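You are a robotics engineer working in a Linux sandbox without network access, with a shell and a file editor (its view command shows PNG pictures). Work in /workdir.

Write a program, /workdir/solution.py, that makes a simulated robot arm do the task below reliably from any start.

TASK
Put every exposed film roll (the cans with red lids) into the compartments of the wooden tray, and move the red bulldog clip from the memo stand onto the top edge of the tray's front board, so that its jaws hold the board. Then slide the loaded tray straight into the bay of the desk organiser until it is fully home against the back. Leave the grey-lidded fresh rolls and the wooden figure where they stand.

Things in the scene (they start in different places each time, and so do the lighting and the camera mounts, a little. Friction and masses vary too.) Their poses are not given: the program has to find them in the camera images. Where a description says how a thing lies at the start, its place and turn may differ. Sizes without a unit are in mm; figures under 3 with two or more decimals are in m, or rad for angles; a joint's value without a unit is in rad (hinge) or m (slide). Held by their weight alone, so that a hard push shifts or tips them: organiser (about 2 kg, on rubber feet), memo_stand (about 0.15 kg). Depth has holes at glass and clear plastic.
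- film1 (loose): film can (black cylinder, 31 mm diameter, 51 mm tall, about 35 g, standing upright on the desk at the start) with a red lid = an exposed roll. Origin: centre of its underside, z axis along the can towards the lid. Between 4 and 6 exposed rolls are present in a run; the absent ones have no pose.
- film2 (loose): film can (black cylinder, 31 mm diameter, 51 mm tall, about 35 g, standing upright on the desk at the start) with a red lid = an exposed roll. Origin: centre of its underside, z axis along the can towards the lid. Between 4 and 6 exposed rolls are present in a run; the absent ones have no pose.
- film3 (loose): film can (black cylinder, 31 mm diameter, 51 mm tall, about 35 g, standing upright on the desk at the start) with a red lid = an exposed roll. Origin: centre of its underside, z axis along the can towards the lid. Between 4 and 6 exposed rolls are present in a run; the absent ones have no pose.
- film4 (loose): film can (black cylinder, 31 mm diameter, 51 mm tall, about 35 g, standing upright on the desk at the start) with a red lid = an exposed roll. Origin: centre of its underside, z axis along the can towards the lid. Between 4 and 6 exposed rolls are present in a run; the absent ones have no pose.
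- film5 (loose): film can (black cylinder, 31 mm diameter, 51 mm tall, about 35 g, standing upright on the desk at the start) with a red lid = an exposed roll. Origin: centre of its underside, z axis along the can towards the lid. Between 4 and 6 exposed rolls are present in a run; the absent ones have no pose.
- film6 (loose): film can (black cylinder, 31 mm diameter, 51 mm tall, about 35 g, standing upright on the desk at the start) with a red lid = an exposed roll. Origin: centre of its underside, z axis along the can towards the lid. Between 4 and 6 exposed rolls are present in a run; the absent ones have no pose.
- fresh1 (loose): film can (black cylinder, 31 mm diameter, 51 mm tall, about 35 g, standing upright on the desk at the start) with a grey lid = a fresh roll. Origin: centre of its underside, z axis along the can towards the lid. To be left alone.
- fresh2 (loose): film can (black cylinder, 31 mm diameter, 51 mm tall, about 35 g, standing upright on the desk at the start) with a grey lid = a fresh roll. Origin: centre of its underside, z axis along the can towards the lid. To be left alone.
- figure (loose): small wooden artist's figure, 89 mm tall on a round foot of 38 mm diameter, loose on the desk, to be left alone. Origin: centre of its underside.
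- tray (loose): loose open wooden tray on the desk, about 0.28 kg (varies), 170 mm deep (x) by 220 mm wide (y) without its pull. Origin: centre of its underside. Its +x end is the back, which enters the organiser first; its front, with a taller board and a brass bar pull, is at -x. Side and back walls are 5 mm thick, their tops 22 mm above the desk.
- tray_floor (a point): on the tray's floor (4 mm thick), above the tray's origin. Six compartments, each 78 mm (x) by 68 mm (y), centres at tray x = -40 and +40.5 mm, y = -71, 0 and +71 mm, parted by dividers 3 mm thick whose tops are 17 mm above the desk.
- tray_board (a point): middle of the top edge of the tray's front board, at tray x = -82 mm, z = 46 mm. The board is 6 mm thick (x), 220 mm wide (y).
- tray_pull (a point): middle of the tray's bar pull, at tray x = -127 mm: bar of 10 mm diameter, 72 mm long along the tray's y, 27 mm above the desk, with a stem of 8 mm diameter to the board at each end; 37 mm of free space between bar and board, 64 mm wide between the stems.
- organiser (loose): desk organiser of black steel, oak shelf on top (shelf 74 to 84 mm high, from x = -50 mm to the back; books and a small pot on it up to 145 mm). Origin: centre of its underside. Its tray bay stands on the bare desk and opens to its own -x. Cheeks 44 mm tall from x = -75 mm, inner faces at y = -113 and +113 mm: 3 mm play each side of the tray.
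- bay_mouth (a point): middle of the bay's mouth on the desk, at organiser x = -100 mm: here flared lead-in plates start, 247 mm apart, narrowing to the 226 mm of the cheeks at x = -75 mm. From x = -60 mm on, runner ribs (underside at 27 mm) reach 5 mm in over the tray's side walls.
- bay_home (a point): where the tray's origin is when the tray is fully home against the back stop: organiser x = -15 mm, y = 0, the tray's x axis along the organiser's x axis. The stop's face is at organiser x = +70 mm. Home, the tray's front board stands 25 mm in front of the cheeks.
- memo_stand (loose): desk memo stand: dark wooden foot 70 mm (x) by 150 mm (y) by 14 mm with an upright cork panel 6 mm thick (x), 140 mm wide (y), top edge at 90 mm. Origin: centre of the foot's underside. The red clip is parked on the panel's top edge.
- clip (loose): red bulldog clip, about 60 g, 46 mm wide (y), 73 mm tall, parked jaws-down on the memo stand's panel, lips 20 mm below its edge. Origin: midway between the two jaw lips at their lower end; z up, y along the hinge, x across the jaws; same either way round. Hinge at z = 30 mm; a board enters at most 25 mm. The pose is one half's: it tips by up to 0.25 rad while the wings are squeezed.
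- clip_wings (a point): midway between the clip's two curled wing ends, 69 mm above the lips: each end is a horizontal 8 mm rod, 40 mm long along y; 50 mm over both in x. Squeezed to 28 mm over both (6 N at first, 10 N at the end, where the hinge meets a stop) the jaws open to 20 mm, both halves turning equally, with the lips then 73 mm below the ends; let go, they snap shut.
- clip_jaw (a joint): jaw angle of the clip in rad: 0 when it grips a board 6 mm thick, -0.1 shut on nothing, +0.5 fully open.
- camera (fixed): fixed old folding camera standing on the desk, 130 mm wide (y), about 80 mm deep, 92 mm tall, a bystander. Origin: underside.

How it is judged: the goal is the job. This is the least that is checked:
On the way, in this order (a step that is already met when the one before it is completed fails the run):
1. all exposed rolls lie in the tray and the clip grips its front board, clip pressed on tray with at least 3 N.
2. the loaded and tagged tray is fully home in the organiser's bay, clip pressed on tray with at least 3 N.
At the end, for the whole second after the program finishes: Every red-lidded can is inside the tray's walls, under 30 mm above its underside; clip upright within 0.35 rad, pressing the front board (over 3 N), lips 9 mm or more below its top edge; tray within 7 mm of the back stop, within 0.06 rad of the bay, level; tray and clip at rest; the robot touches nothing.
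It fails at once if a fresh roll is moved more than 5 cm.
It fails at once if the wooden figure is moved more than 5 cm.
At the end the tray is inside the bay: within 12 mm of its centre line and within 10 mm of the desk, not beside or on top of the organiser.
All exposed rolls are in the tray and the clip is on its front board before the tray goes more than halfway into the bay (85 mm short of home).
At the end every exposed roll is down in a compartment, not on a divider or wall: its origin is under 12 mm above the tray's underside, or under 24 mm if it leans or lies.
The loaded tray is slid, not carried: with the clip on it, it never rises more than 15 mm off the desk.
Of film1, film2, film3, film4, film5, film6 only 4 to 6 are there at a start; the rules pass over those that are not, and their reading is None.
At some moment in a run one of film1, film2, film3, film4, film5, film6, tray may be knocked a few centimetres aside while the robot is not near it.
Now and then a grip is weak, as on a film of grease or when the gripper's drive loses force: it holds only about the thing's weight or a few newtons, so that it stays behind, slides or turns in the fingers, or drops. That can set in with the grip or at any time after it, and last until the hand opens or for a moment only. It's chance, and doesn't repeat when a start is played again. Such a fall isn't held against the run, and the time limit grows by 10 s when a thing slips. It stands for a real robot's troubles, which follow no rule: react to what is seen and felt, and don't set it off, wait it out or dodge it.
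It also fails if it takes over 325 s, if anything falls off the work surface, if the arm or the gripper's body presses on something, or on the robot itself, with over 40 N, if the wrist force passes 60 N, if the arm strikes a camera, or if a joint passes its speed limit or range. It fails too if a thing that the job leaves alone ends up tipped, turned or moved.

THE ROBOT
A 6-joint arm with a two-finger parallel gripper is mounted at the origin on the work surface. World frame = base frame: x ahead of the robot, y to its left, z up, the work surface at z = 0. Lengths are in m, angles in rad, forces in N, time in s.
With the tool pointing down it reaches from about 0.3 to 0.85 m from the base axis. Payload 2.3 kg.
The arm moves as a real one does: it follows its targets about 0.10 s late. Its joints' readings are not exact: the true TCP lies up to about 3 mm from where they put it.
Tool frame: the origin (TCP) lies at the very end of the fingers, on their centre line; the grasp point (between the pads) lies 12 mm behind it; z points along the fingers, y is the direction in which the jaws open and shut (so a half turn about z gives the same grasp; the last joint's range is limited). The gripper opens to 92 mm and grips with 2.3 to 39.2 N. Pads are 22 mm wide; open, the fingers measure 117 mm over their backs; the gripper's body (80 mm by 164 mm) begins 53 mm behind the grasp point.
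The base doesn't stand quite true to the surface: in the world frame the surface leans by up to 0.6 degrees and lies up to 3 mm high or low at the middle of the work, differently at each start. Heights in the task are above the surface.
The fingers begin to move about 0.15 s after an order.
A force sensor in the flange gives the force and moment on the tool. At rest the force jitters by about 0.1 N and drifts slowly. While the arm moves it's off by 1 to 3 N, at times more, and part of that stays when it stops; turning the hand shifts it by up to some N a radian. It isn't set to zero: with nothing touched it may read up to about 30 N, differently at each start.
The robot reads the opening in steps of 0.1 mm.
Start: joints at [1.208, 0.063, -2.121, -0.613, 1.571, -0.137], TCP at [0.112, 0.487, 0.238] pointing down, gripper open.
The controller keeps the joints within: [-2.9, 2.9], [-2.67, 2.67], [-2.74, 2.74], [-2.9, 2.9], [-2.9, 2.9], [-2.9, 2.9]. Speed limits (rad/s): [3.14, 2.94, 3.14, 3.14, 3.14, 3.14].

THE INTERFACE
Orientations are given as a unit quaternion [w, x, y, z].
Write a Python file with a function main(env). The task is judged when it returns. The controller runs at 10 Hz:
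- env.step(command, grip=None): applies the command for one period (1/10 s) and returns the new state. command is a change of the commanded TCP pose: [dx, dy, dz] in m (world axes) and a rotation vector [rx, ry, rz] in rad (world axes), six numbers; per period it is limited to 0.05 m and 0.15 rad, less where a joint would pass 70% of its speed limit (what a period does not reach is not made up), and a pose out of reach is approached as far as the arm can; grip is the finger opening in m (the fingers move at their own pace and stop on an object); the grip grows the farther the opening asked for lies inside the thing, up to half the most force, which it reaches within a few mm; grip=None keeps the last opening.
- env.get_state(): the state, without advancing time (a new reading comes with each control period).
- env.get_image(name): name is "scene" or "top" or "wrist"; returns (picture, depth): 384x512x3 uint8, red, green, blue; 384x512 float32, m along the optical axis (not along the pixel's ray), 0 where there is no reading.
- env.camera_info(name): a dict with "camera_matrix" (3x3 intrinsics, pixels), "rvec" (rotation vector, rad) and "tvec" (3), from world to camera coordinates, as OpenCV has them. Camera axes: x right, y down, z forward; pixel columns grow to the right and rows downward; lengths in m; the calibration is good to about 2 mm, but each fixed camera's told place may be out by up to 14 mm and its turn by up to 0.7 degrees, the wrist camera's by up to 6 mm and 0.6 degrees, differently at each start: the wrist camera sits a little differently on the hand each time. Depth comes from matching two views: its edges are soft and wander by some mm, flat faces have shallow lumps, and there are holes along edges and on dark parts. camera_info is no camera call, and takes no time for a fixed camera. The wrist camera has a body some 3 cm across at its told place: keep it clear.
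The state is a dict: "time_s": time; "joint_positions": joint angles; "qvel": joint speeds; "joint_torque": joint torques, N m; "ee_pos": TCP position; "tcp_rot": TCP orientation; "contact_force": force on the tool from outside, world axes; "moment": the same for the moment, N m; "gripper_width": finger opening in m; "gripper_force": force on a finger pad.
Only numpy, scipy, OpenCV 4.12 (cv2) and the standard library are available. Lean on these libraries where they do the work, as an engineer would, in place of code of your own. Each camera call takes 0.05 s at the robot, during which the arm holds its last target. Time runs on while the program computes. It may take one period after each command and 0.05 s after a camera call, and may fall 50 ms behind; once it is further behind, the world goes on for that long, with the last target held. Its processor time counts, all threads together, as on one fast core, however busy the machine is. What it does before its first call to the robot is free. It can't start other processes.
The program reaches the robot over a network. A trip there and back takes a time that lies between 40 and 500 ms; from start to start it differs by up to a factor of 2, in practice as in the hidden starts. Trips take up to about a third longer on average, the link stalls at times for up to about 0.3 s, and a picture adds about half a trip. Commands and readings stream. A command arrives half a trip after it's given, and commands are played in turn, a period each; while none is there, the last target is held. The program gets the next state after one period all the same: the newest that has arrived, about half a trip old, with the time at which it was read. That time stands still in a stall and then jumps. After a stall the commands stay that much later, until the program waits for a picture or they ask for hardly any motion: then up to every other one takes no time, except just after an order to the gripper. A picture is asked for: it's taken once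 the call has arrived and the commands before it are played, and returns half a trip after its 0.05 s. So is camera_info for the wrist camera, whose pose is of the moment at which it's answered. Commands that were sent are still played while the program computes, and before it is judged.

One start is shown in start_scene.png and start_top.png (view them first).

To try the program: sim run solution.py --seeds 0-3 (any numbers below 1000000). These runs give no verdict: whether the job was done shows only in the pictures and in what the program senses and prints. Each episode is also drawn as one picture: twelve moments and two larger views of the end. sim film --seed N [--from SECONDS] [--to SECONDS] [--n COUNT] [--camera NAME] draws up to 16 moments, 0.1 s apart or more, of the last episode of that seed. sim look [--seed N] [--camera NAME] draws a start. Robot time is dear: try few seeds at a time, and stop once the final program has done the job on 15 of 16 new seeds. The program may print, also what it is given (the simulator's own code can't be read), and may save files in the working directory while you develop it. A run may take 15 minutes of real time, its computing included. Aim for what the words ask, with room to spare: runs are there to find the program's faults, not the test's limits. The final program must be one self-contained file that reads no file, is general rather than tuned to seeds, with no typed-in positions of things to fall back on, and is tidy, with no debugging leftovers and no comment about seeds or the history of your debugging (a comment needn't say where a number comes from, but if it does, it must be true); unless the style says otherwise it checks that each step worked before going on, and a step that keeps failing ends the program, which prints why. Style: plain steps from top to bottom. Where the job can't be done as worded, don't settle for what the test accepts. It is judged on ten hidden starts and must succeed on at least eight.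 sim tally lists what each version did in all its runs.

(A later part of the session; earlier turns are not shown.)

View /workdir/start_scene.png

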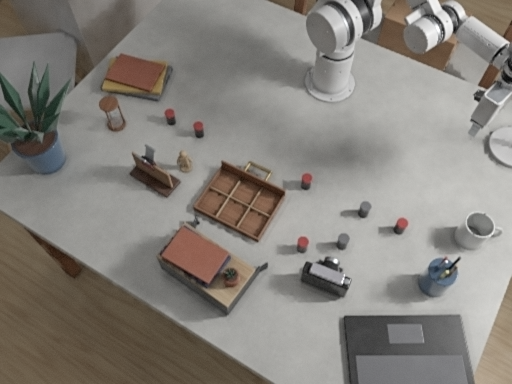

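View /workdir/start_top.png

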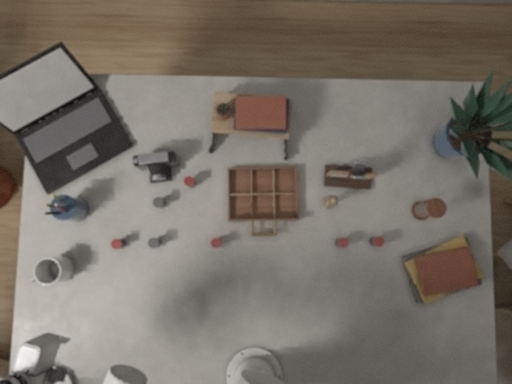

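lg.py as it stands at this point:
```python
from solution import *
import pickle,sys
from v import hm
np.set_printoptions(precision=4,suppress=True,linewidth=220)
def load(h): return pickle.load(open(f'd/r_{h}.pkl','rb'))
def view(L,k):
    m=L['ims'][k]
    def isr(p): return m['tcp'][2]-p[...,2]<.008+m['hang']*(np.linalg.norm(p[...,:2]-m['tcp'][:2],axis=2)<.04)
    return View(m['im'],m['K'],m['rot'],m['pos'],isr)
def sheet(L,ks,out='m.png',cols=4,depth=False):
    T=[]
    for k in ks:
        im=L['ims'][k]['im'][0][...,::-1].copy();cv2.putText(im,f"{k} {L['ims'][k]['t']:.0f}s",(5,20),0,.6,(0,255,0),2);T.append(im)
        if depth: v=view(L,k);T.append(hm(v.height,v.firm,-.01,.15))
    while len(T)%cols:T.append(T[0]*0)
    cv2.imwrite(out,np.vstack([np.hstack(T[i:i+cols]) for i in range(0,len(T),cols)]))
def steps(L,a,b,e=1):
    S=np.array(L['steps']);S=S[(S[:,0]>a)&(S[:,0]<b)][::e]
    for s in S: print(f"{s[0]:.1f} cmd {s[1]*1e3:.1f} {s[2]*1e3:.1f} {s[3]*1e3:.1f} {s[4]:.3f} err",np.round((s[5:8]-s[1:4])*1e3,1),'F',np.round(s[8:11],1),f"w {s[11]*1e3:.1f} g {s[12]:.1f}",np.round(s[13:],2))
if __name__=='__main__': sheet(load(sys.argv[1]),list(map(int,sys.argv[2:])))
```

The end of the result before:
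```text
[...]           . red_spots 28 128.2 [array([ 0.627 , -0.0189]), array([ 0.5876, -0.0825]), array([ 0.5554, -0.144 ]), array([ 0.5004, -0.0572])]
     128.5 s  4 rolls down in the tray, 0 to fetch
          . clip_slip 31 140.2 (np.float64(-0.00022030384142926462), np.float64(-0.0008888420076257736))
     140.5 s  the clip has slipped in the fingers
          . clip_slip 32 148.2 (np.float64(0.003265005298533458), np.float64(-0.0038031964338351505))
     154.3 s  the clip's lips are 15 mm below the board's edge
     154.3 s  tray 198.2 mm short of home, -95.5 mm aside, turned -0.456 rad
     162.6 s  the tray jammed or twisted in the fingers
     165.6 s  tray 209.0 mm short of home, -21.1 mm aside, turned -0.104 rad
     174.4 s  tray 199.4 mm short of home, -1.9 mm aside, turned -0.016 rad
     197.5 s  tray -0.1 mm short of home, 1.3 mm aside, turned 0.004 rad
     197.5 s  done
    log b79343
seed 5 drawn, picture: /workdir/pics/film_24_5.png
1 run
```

```bash
cd /workdir; python3 -c "
from lg import *
L=load('b79343');sheet(L,[10,12,13,15,16,17,18,20,21,31,32,33]);steps(L,37.5,43,2);print();steps(L,143,147.5,2);print();steps(L,151.3,153,1);print();steps(L,158,163.4,2)"
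```

View /workdir/m.png

```text
37.5 cmd 356.8 156.6 54.1 0.229 err [-0.6  0.2 42.6] F [ 3.1 15.1  1.9] w 58.0 g 0.0 [-0.92 -0.46  0.25]
37.7 cmd 356.8 156.6 37.3 0.229 err [ 3.2  1.1 44.1] F [ 2.6 13.6  1.5] w 58.0 g 0.0 [-0.86 -0.47  0.21]
37.9 cmd 356.8 156.6 37.3 0.229 err [-1.  -0.  10.2] F [ 4.4 13.   2.7] w 58.0 g 0.0 [-0.85 -0.51  0.21]
38.1 cmd 356.8 156.6 37.3 0.229 err [-2.8 -0.5 -2.5] F [ 2.8 13.7  1.9] w 58.0 g 0.0 [-0.83 -0.45  0.22]
38.3 cmd 356.8 156.6 37.3 0.229 err [0.9 0.4 2.1] F [ 2.5 14.3  2.7] w 58.0 g 0.0 [-0.9  -0.43  0.25]
38.5 cmd 356.8 156.6 37.3 0.229 err [0.5 0.3 1.3] F [ 2.9 14.5  2.7] w 58.0 g 0.0 [-0.9  -0.47  0.23]
38.7 cmd 356.8 156.6 35.1 0.229 err [-0.1  0.   2.4] F [ 2.5 14.5  2.5] w 58.0 g 0.0 [-0.91 -0.46  0.25]
38.9 cmd 356.8 156.6 29.5 0.229 err [0.3 0.1 6.9] F [ 2.6 14.3  2.4] w 58.0 g 0.0 [-0.9  -0.46  0.23]
39.1 cmd 356.8 156.6 22.3 0.229 err [-0.1 -0.   8.4] F [ 3.1 15.   0.9] w 58.0 g 0.0 [-0.88 -0.46  0.22]
39.3 cmd 356.8 156.6 15.1 0.229 err [-0.3 -0.1  9.3] F [ 3.2 14.5  2.4] w 58.0 g 0.0 [-0.89 -0.47  0.24]
39.5 cmd 356.8 156.6 9.5 0.229 err [-0.3 -0.1  7. ] F [ 3.7 14.5  2.2] w 58.0 g 0.0 [-0.91 -0.48  0.24]
39.7 cmd 356.8 156.6 7.3 0.229 err [-0.3 -0.1  3.6] F [ 3.3 14.   1.6] w 58.0 g 0.0 [-0.86 -0.45  0.21]
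39.9 cmd 356.8 156.6 7.3 0.229 err [-0.3 -0.1  0.1] F [ 3.3 14.3  1.6] w 58.0 g 0.0 [-0.85 -0.45  0.22]
40.1 cmd 356.8 156.6 7.3 0.229 err [-0.1 -0.   0.1] F [ 2.9 14.2  1.6] w 58.0 g 0.0 [-0.86 -0.44  0.22]
40.3 cmd 356.8 156.6 7.3 0.229 err [-0.1 -0.   0.1] F [ 2.9 14.1  1.7] w 58.0 g 0.0 [-0.87 -0.43  0.22]
40.5 cmd 356.8 156.6 7.3 0.229 err [-0.1 -0.   0.1] F [ 3.1 14.4  2.1] w 38.4 g 0.0 [-0.86 -0.45  0.24]
40.7 cmd 356.8 156.6 7.3 0.229 err [-0.1 -0.   0.1] F [ 3.4 14.1  1.6] w 30.6 g 19.6 [-0.86 -0.44  0.23]
40.9 cmd 356.8 156.6 13.5 0.229 err [-0.1 -0.  -6.2] F [ 3.1 14.3  1.5] w 30.6 g 19.6 [-0.87 -0.44  0.23]
41.1 cmd 356.8 156.6 41.0 0.229 err [ -0.4  -0.1 -32.1] F [ 3.5 13.8  1.9] w 30.6 g 19.6 [-0.82 -0.46  0.22]
41.3 cmd 356.8 156.6 53.6 0.229 err [  0.3   0.1 -19.5] F [ 2.4 14.3  2.3] w 30.6 g 19.6 [-0.87 -0.48  0.22]
41.5 cmd 356.8 156.6 89.7 0.229 err [  2.4   0.6 -36.6] F [ 3.8 15.3  2.9] w 30.6 g 19.6 [-0.91 -0.55  0.2 ]
41.7 cmd 356.8 156.6 125.8 0.229 err [ -2.7  -0.6 -50.7] F [ 3.1 14.2  2.5] w 30.8 g 3.1 [-0.86 -0.46  0.25]
41.9 cmd 361.0 154.5 132.2 0.215 err [ -2.8   2.5 -12.2] F [ 4.5 14.3  1. ] w 20.8 g 0.0 [-0.84 -0.48  0.2 ]
42.1 cmd 389.8 137.9 132.7 0.113 err [-28.8  18.5   4. ] F [ 3.9 14.3  1.9] w 20.0 g 0.0 [-0.9  -0.42  0.22]
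42.3 cmd 434.6 104.7 133.6 -0.050 err [-53.5  37.5  -3.4] F [ 5.3 12.1  2.4] w 20.0 g 0.0 [-0.87 -0.39  0.21]
42.5 cmd 481.4 57.9 134.5 -0.233 err [-59.6  56.4  -3.6] F [ 8.4 12.6  2.6] w 20.0 g 0.0 [-0.96 -0.48  0.12]
42.7 cmd 518.4 8.3 135.4 -0.396 err [-47.3  60.3  -3.9] F [11.5  9.8  0.9] w 20.0 g 0.0 [-0.94 -0.5  -0.03]
42.9 cmd 538.6 -26.0 135.9 -0.497 err [-29.2  46.6  -3.8] F [14.8  9.   1.4] w 20.0 g 0.0 [-1.01 -0.51 -0.13]

143.1 cmd 439.0 110.9 76.6 1.071 err [-0.   0.1  1.5] F [-9.1  9.1  2.6] w 52.6 g 5.5 [-0.73 -0.31  0.5 ]
143.3 cmd 439.0 110.9 71.1 1.071 err [-0.1  0.1  6.8] F [-8.8  9.1  2.2] w 52.6 g 5.5 [-0.73 -0.31  0.49]
143.5 cmd 439.0 110.9 63.8 1.071 err [ 0.6  0.2 11.5] F [-8.6  8.2  3.3] w 52.6 g 5.5 [-0.7  -0.3   0.48]
143.7 cmd 439.0 110.9 58.3 1.071 err [-0.   0.1  9.7] F [-9.6  8.5  2.4] w 52.6 g 5.5 [-0.75 -0.28  0.51]
143.9 cmd 439.0 110.9 57.4 1.071 err [-0.4  0.1  3.1] F [-8.7  8.4  2. ] w 52.6 g 5.5 [-0.72 -0.26  0.5 ]
144.1 cmd 439.0 110.9 57.4 1.071 err [-0.3  0.1  0.2] F [-9.1  8.2  3.1] w 52.6 g 5.5 [-0.69 -0.29  0.48]
144.3 cmd 439.0 110.9 57.4 1.071 err [-0.1  0.1  0.3] F [-8.9  8.1  2.8] w 52.6 g 5.5 [-0.72 -0.27  0.5 ]
144.5 cmd 439.0 110.9 57.4 1.071 err [-0.1  0.1  0.3] F [-9.   8.2  3.1] w 52.6 g 5.5 [-0.7  -0.3   0.49]
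144.7 cmd 439.0 110.9 57.4 1.071 err [-0.1  0.1  0.5] F [-8.9  8.4  2.3] w 57.7 g 0.0 [-0.72 -0.3   0.47]
144.9 cmd 439.0 110.9 58.7 1.071 err [-0.   0.1 -0.7] F [-8.4  8.6  2.6] w 58.0 g 0.0 [-0.7  -0.3   0.48]
145.1 cmd 439.0 110.9 58.7 1.071 err [0.3 0.2 0. ] F [-8.3  8.9  2.4] w 58.0 g 0.0 [-0.68 -0.34  0.47]
145.3 cmd 439.0 110.9 60.2 1.071 err [ 0.4  0.2 -0.5] F [-8.8  9.   2.2] w 57.8 g 0.0 [-0.72 -0.32  0.49]
145.5 cmd 439.0 110.9 61.7 1.071 err [2.3 0.5 1.1] F [ -9.    6.5 -16.4] w 36.6 g 13.1 [-0.53  0.18  0.48]
145.7 cmd 439.0 110.9 61.7 1.071 err [1.3 0.4 2.1] F [-8.9  9.1 -2.3] w 28.5 g 19.6 [-0.77 -0.57  0.51]
145.9 cmd 439.0 110.9 61.7 1.071 err [1.3 0.4 2.1] F [-8.5  9.5 -3.3] w 28.5 g 19.6 [-0.76 -0.6   0.5 ]
146.1 cmd 439.0 110.9 82.4 1.071 err [  1.1   0.4 -18.7] F [-8.3  9.4 -4.7] w 28.5 g 19.6 [-0.75 -0.72  0.51]
146.2 cmd 439.0 110.9 120.9 1.071 err [ -3.6  -0.1 -48.9] F [-8.1  7.5  4.3] w 28.5 g 19.6 [-0.64 -0.28  0.46]
146.4 cmd 439.0 110.9 141.7 1.071 err [ -1.9   0.1 -30.4] F [-9.3  8.2  2.6] w 28.5 g 19.6 [-0.71 -0.35  0.5 ]
146.7 cmd 439.0 110.9 156.5 1.071 err [  0.6   0.3 -14.2] F [-8.6  9.8  4. ] w 28.5 g 19.6 [-0.74 -0.38  0.51]
146.9 cmd 440.6 105.3 161.6 1.071 err [ -4.    5.6 -11.1] F [-8.   8.9  4.5] w 28.5 g 19.6 [-0.69 -0.34  0.49]
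147.1 cmd 449.3 67.4 161.4 1.071 err [-8.7 39.3  1.8] F [-8.2  7.4  4.1] w 28.5 g 19.6 [-0.65 -0.32  0.48]
147.2 cmd 456.1 8.8 161.0 1.071 err [-9.9 68.4 -0.3] F [-7.4  8.   3.6] w 28.5 g 19.6 [-0.69 -0.28  0.5 ]
147.5 cmd 455.3 -50.5 160.6 1.071 err [-0.8 67.5 -0.4] F [-8.6  9.4  2.6] w 28.5 g 19.6 [-0.69 -0.33  0.48]

151.4 cmd 449.7 -95.3 89.6 1.072 err [ 0.1 -0.   1.4] F [-9.5  7.7  3.1] w 28.5 g 19.6 [-0.75 -0.26  0.5 ]
151.5 cmd 449.7 -95.3 89.6 1.072 err [ 0.1 -0.   0.4] F [-9.1  8.4  3.4] w 28.5 g 19.6 [-0.72 -0.3   0.51]
151.6 cmd 449.7 -95.3 89.6 1.072 err [ 0.2 -0.1  0.4] F [-9.1  8.3  3.5] w 28.5 g 19.6 [-0.75 -0.29  0.51]
151.7 cmd 449.7 -95.3 89.6 1.072 err [ 0.3 -0.1  0.5] F [-9.2  8.   3.4] w 28.5 g 19.6 [-0.74 -0.29  0.49]
151.8 cmd 449.7 -95.3 89.6 1.072 err [ 0.3 -0.1  0.5] F [-9.4  8.3  3.2] w 28.5 g 19.6 [-0.73 -0.3   0.5 ]
151.9 cmd 449.7 -95.3 88.1 1.072 err [ 0.3 -0.1  2. ] F [-9.4  8.2  3.4] w 28.8 g 13.3 [-0.73 -0.29  0.5 ]
152.0 cmd 449.7 -95.3 86.6 1.072 err [ 0.3 -0.1  3.5] F [-9.3  8.3  3.4] w 37.8 g 7.5 [-0.75 -0.27  0.51]
152.1 cmd 449.7 -95.3 86.6 1.072 err [ 0.7 -0.3  3.4] F [-9.4  7.   2.4] w 49.3 g 4.7 [-0.55  0.05  0.5 ]
152.2 cmd 449.7 -95.3 86.6 1.072 err [ 0.4 -0.2  1.3] F [-8.8  8.7  2.2] w 63.1 g 0.0 [-0.7  -0.3   0.49]
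152.3 cmd 449.7 -95.3 86.6 1.072 err [-0.1  0.  -0.1] F [-9.2  8.8  2.6] w 65.5 g 0.0 [-0.74 -0.3   0.5 ]
152.4 cmd 449.7 -95.3 86.6 1.072 err [-0.  -0.  -0.1] F [-8.8  8.9  2.6] w 65.9 g 0.0 [-0.73 -0.32  0.5 ]
152.5 cmd 449.7 -95.3 91.4 1.072 err [ 0.  -0.  -4.8] F [-9.   8.9  2.4] w 66.0 g 0.0 [-0.73 -0.33  0.51]
152.6 cmd 449.7 -95.3 103.2 1.072 err [  0.1  -0.1 -16.2] F [-8.8  9.2  2.6] w 66.0 g 0.0 [-0.74 -0.34  0.5 ]
152.7 cmd 449.7 -95.3 118.5 1.072 err [ -0.8   0.3 -30.1] F [-8.5  8.3  2.6] w 66.0 g 0.0 [-0.73 -0.36  0.5 ]
152.8 cmd 449.7 -95.3 133.8 1.072 err [ -2.2   0.8 -36.4] F [-8.6  9.8  1.6] w 66.0 g 0.0 [-0.72 -0.31  0.51]
152.9 cmd 449.7 -95.3 145.6 1.072 err [ -1.5   0.5 -34.2] F [-9.7 10.4  2.1] w 66.0 g 0.0 [-0.71 -0.3   0.51]
153.0 cmd 449.7 -95.3 150.4 1.072 err [ -0.2   0.1 -20.3] F [-9.1  8.   2.2] w 66.0 g 0.0 [-0.72 -0.33  0.5 ]

158.0 cmd 446.8 -7.4 16.4 1.073 err [ 0.1 -0.   2.3] F [-8.6  9.   2.4] w 28.0 g 0.0 [-0.73 -0.32  0.51]
158.2 cmd 446.8 -7.4 16.4 1.073 err [ 0.3 -0.   0.8] F [-8.4  8.7  2.1] w 28.0 g 0.0 [-0.71 -0.33  0.47]
158.4 cmd 446.8 -7.4 16.4 1.073 err [ 0.4 -0.1  0.9] F [-8.1  8.8  2.5] w 28.0 g 0.0 [-0.7  -0.33  0.48]
158.6 cmd 446.8 -7.4 16.4 1.073 err [ 0.4 -0.1  0.9] F [-8.1  8.8  2.5] w 27.5 g 0.0 [-0.69 -0.33  0.48]
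158.8 cmd 446.8 -7.4 16.4 1.073 err [ 0.4 -0.1  0.9] F [-7.9  8.1  3.3] w 9.4 g 19.6 [-0.62 -0.24  0.48]
159.0 cmd 446.8 -7.4 16.4 1.073 err [ 0.4 -0.1  0.9] F [-7.8  8.4  3.4] w 9.4 g 19.6 [-0.61 -0.25  0.49]
159.2 cmd 446.8 -7.4 16.4 1.073 err [ 0.4 -0.1  0.9] F [-7.9  8.   3.4] w 9.4 g 19.6 [-0.62 -0.25  0.48]
159.4 cmd 446.6 -7.3 16.4 1.074 err [ 0.6 -0.2  0.9] F [-7.8  8.3  3.5] w 9.4 g 19.6 [-0.62 -0.26  0.49]
159.6 cmd 444.8 -6.1 16.4 1.085 err [ 2.4 -1.3  0.9] F [-8.5  7.7  4.2] w 9.4 g 19.6 [-0.62 -0.18  0.47]
159.8 cmd 441.6 -4.1 16.4 1.105 err [ 4.6 -3.1  1.3] F [-9.1  9.2  5.5] w 9.4 g 19.6 [-0.8  -0.36  0.44]
160.0 cmd 437.5 -1.5 16.4 1.132 err [ 5.  -3.3  1.2] F [-9.5  8.5  5. ] w 9.4 g 19.6 [-0.8  -0.31  0.41]
160.2 cmd 432.8 1.5 16.4 1.163 err [ 6.  -3.7  1. ] F [-10.5   8.5   5.3] w 9.4 g 19.6 [-0.81 -0.34  0.41]
160.4 cmd 427.9 4.6 16.4 1.195 err [ 6.2 -3.8  0.9] F [-10.6   7.5   3.6] w 9.4 g 19.6 [-0.83 -0.31  0.43]
160.6 cmd 423.3 7.7 16.4 1.227 err [ 5.8 -3.6  0.9] F [-11.7   8.4   3.5] w 9.4 g 19.6 [-0.85 -0.32  0.44]
160.8 cmd 419.2 10.4 16.4 1.256 err [ 5.7 -3.5  0.9] F [-12.1   7.4   3.2] w 9.4 g 19.6 [-0.88 -0.27  0.44]
161.0 cmd 415.9 12.5 16.4 1.279 err [ 4.5 -2.8  1. ] F [-11.6   7.3   3.1] w 9.4 g 19.6 [-0.86 -0.32  0.41]
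161.2 cmd 413.8 14.0 16.4 1.295 err [ 3.1 -1.9  1. ] F [-11.2   6.3   2.9] w 9.4 g 19.6 [-0.85 -0.27  0.4 ]
161.4 cmd 413.0 14.5 16.4 1.301 err [ 1.7 -0.9  1. ] F [-11.7   6.6   2.6] w 9.4 g 19.6 [-0.86 -0.36  0.4 ]
161.6 cmd 413.4 15.0 16.4 1.307 err [ 0.1 -0.6  1. ] F [-11.7   7.1   2.6] w 9.4 g 19.6 [-0.86 -0.37  0.4 ]
161.8 cmd 414.7 16.3 16.5 1.323 err [-1.2 -1.5  1. ] F [-12.4   6.    2.6] w 9.4 g 19.7 [-0.92 -0.26  0.37]
162.0 cmd 416.6 18.2 16.5 1.346 err [-2.1 -2.3  0.9] F [-13.2   4.   -3.6] w 9.4 g 19.7 [-0.95  0.    0.32]
162.2 cmd 419.0 20.6 16.5 1.375 err [-2.6 -2.8  0.9] F [-13.4   3.4  -3.4] w 9.4 g 19.7 [-1.   -0.01  0.32]
162.4 cmd 421.8 23.1 16.5 1.407 err [-3.  -3.1  0.9] F [-12.9   3.   -4.1] w 9.4 g 19.7 [-0.97 -0.02  0.31]
162.6 cmd 424.7 25.7 16.6 1.439 err [-3.3 -3.1  0.9] F [-14.2   2.3  -2.6] w 9.4 g 19.7 [-0.98  0.04  0.31]
162.8 cmd 424.7 25.7 16.6 1.439 err [-0.2 -0.5  0.9] F [-13.1   3.6  -2.3] w 9.4 g 19.7 [-0.91 -0.06  0.34]
163.0 cmd 424.7 25.7 16.6 1.439 err [ 0.3 -0.   0.9] F [-13.4   4.4  -2.4] w 9.4 g 19.7 [-1.05 -0.19  0.35]
163.2 cmd 424.7 25.7 16.6 1.439 err [ 0.3 -0.   0.9] F [-13.8   4.4  -2.8] w 9.4 g 19.7 [-1.05 -0.2   0.36]
```

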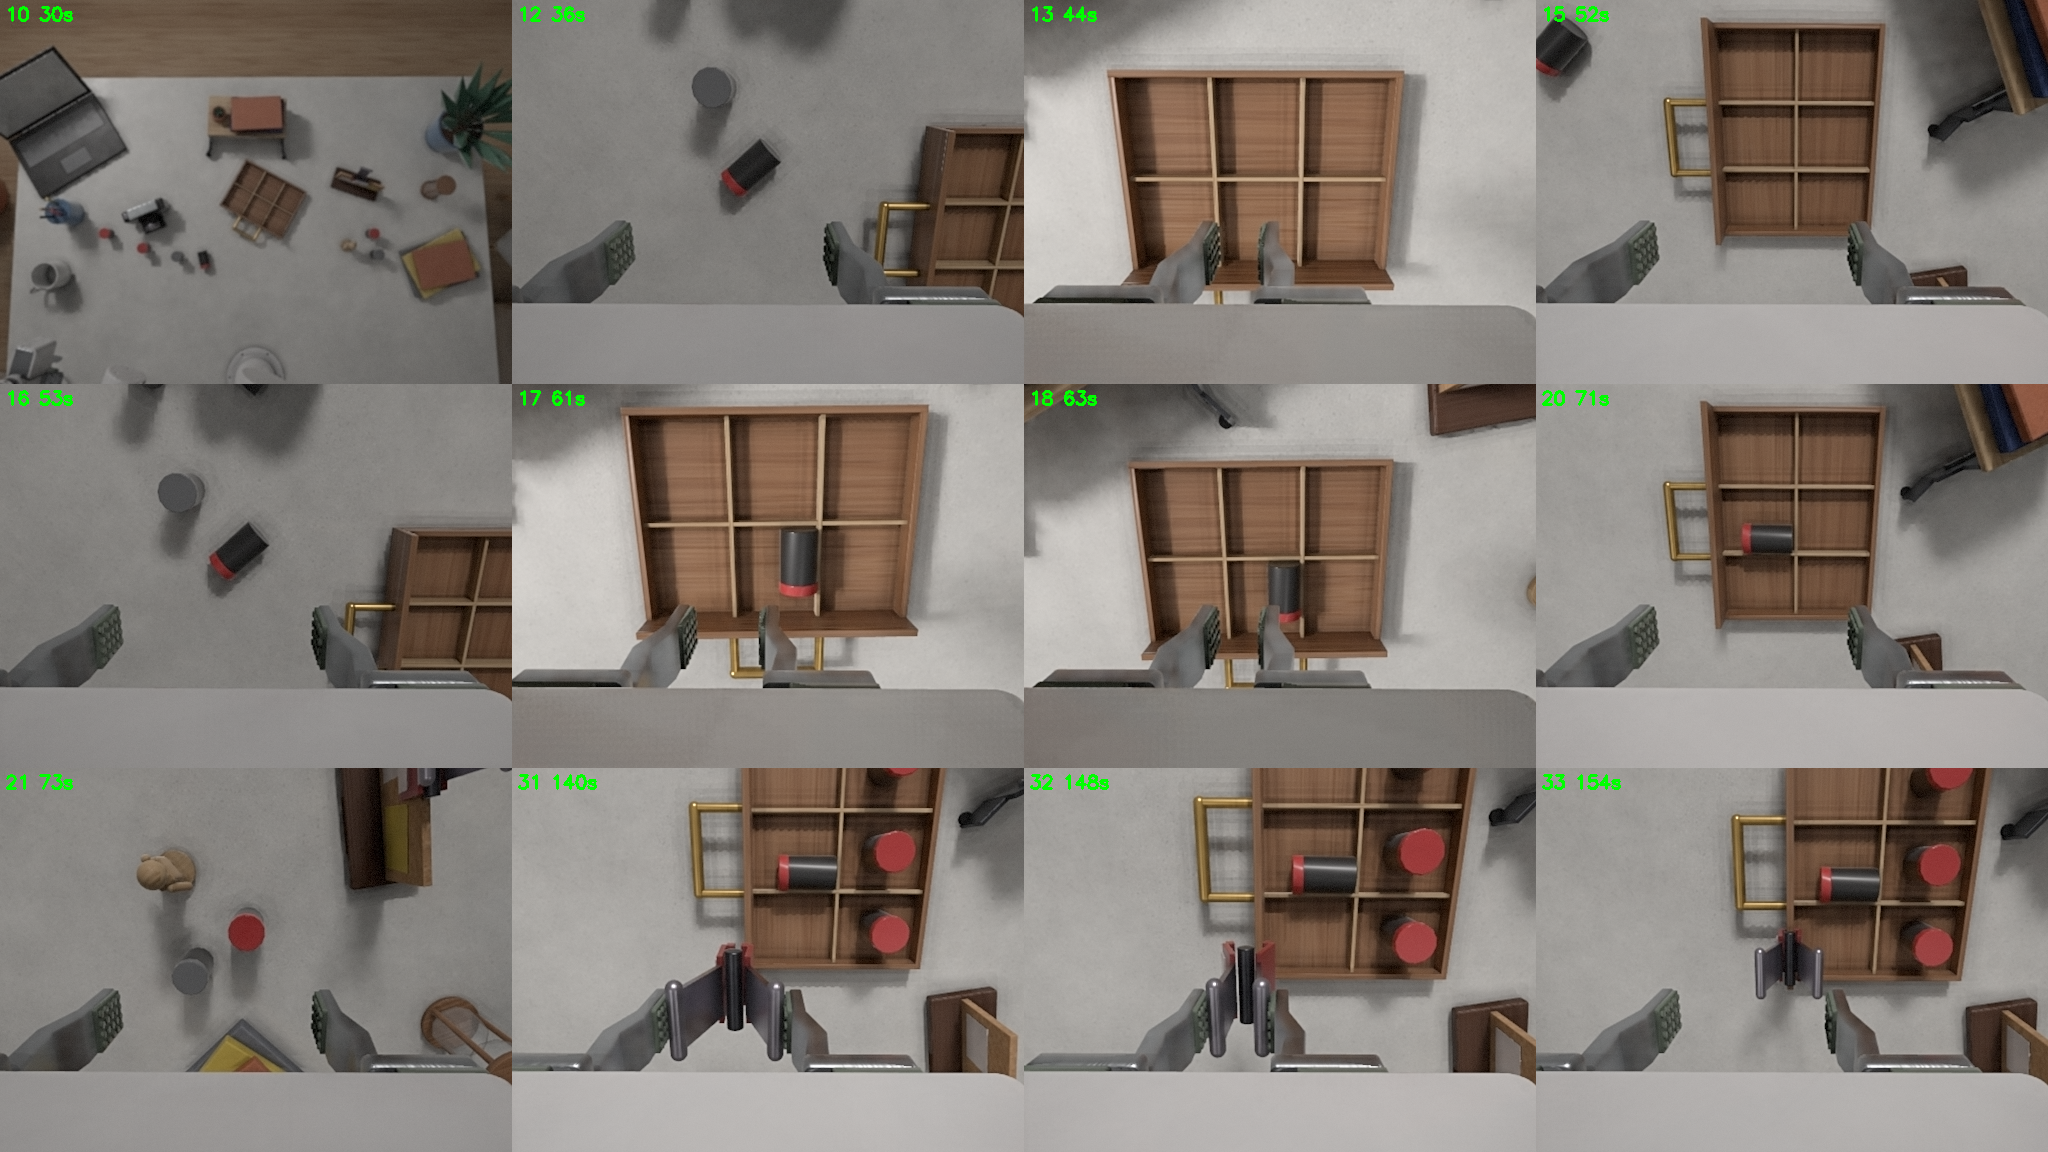

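```bash
cd /workdir; cat > t11.py <<'E'
from lg import *
import glob
G=[];B=[]
for f in glob.glob('d/r_*.pkl'):
    L=pickle.load(open(f,'rb'))
    for k,m in enumerate(L['ims']):
        if 'tcp' not in m: continue
        v=view(L,k)
        for b in blobs(ndimage.binary_closing(v.valid&(v.redness>.18)),60,9000):
            lid=v.cloud(b&v.firm)
            if len(lid)>=25 and np.ptp(lid[:,:2],axis=0).max()<.05 and np.median(lid[:,2])<.075:
                r=np.percentile(v.redness[b],75);h=np.median(lid[:,2])
                if abs(h-.053)<.004 and len(lid)>300: G.append(r)
                else: print(f[4:10],k,b.sum(),len(lid),round(r,2),np.median(lid,0))
print(np.percentile(G,[0,5,50]))
L=load('b79343');v=view(L,17);g=np.array([.5475,-.04,-.5]);r=rough_tray(v,g,.13,.6);print(r,fit_outline(v,TRAY_EDGES,r));v=view(L,13);r=rough_tray(v,g,.13,.6);print(r,fit_outline(v,TRAY_EDGES,r));v=view(L,18);r=rough_tray(v,g,.13,.6);print(r,fit_outline(v,TRAY_EDGES,r))
E
python3 t11.py
```

```text
b79343 5 356 299 0.44 [0.3981 0.16   0.0509]
b79343 12 342 236 0.44 [0.3351 0.1533 0.0297]
b79343 15 219 173 0.41 [0.3639 0.1463 0.0267]
b79343 16 342 235 0.44 [0.3606 0.1592 0.0297]
b79343 17 477 301 0.4 [ 0.5061 -0.0604  0.0335]
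b79343 18 167 127 0.4 [ 0.5031 -0.0676  0.0332]
b79343 20 317 198 0.39 [ 0.5081 -0.0579  0.033 ]
b79343 21 134 125 0.43 [ 0.5731 -0.3463  0.0138]
b79343 21 258 237 0.37 [ 0.5628 -0.3688  0.0139]
b79343 26 412 309 0.39 [ 0.5043 -0.0641  0.0335]
b79343 28 307 208 0.38 [ 0.5078 -0.0585  0.0328]
b79343 31 207 104 0.41 [ 0.6167 -0.0344  0.0546]
b79343 31 429 300 0.39 [ 0.5061 -0.061   0.0332]
b79343 32 505 370 0.41 [ 0.5062 -0.0606  0.0334]
b79343 33 448 337 0.4 [ 0.5065 -0.0601  0.0329]
b79343 33 166 62 0.29 [ 0.4518 -0.0812  0.0563]
b79343 34 406 276 0.41 [ 0.5001 -0.0006  0.0328]
b79343 34 169 67 0.34 [ 0.4675 -0.0401  0.0443]
b79343 34 120 71 0.25 [ 0.4545 -0.039   0.0609]
b79343 35 412 279 0.4 [0.5108 0.0133 0.0321]
b79343 35 154 83 0.33 [ 0.483  -0.0282  0.0526]
b79343 35 140 103 0.28 [ 0.4688 -0.0297  0.0608]
b79343 36 419 279 0.41 [0.7088 0.0068 0.0337]
b79343 36 150 47 0.32 [ 0.6805 -0.0354  0.0485]
b79343 36 119 85 0.29 [ 0.6682 -0.0376  0.0611]
f14f85 2 255 192 0.45 [ 0.3967 -0.1188  0.0509]
f14f85 3 93 86 0.42 [ 0.4108 -0.1186  0.0494]
f14f85 13 218 173 0.44 [0.555  0.1413 0.0495]
f14f85 24 201 90 0.32 [ 0.4467 -0.0121  0.0616]
f14f85 24 142 30 0.3 [ 0.4353 -0.0132  0.0551]
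f14f85 25 186 94 0.34 [ 0.4726 -0.0454  0.0488]
f14f85 25 138 89 0.28 [ 0.4591 -0.0474  0.0597]
f14f85 26 220 123 0.31 [ 0.6674 -0.0451  0.0593]
f14f85 26 152 88 0.27 [ 0.6563 -0.0474  0.0599]
ba47c5 23 145 30 0.32 [0.4499 0.015  0.0503]
ba47c5 24 194 93 0.32 [ 0.4801 -0.0566  0.0556]
ba47c5 24 128 68 0.26 [ 0.469  -0.0569  0.0583]
ba47c5 25 70 51 0.63 [0.6913 0.086  0.0039]
ba47c5 25 65 63 0.73 [ 0.6874 -0.0556  0.0047]
ba47c5 25 181 78 0.32 [ 0.6786 -0.0699  0.0557]
ba47c5 25 126 68 0.25 [ 0.6661 -0.071   0.0573]
a96779 10 302 238 0.44 [ 0.3583 -0.2927  0.051 ]
a96779 17 169 99 0.36 [0.5229 0.0283 0.0549]
a96779 38 117 100 0.43 [0.5726 0.1425 0.0472]
a96779 40 83 41 0.34 [0.4968 0.0919 0.0538]
a96779 40 273 168 0.36 [0.5746 0.1127 0.0549]
a96779 41 82 30 0.27 [ 0.498  -0.0278  0.0543]
a96779 41 67 57 0.26 [ 0.4898 -0.0493  0.0593]
a96779 42 144 95 0.26 [ 0.4668 -0.0371  0.0581]
a96779 43 90 57 0.3 [ 0.6673 -0.0143  0.0552]
a96779 43 63 29 0.27 [ 0.6697 -0.0328  0.0556]
[0.3245 0.3599 0.4162]
[ 0.5595 -0.068  -0.5   ] [ 0.5579 -0.0678 -0.4978]
[ 0.5435 -0.032  -0.5   ] [ 0.5411 -0.0311 -0.5108]
[ 0.5595 -0.068  -0.5   ] [ 0.5578 -0.0679 -0.4982]
```

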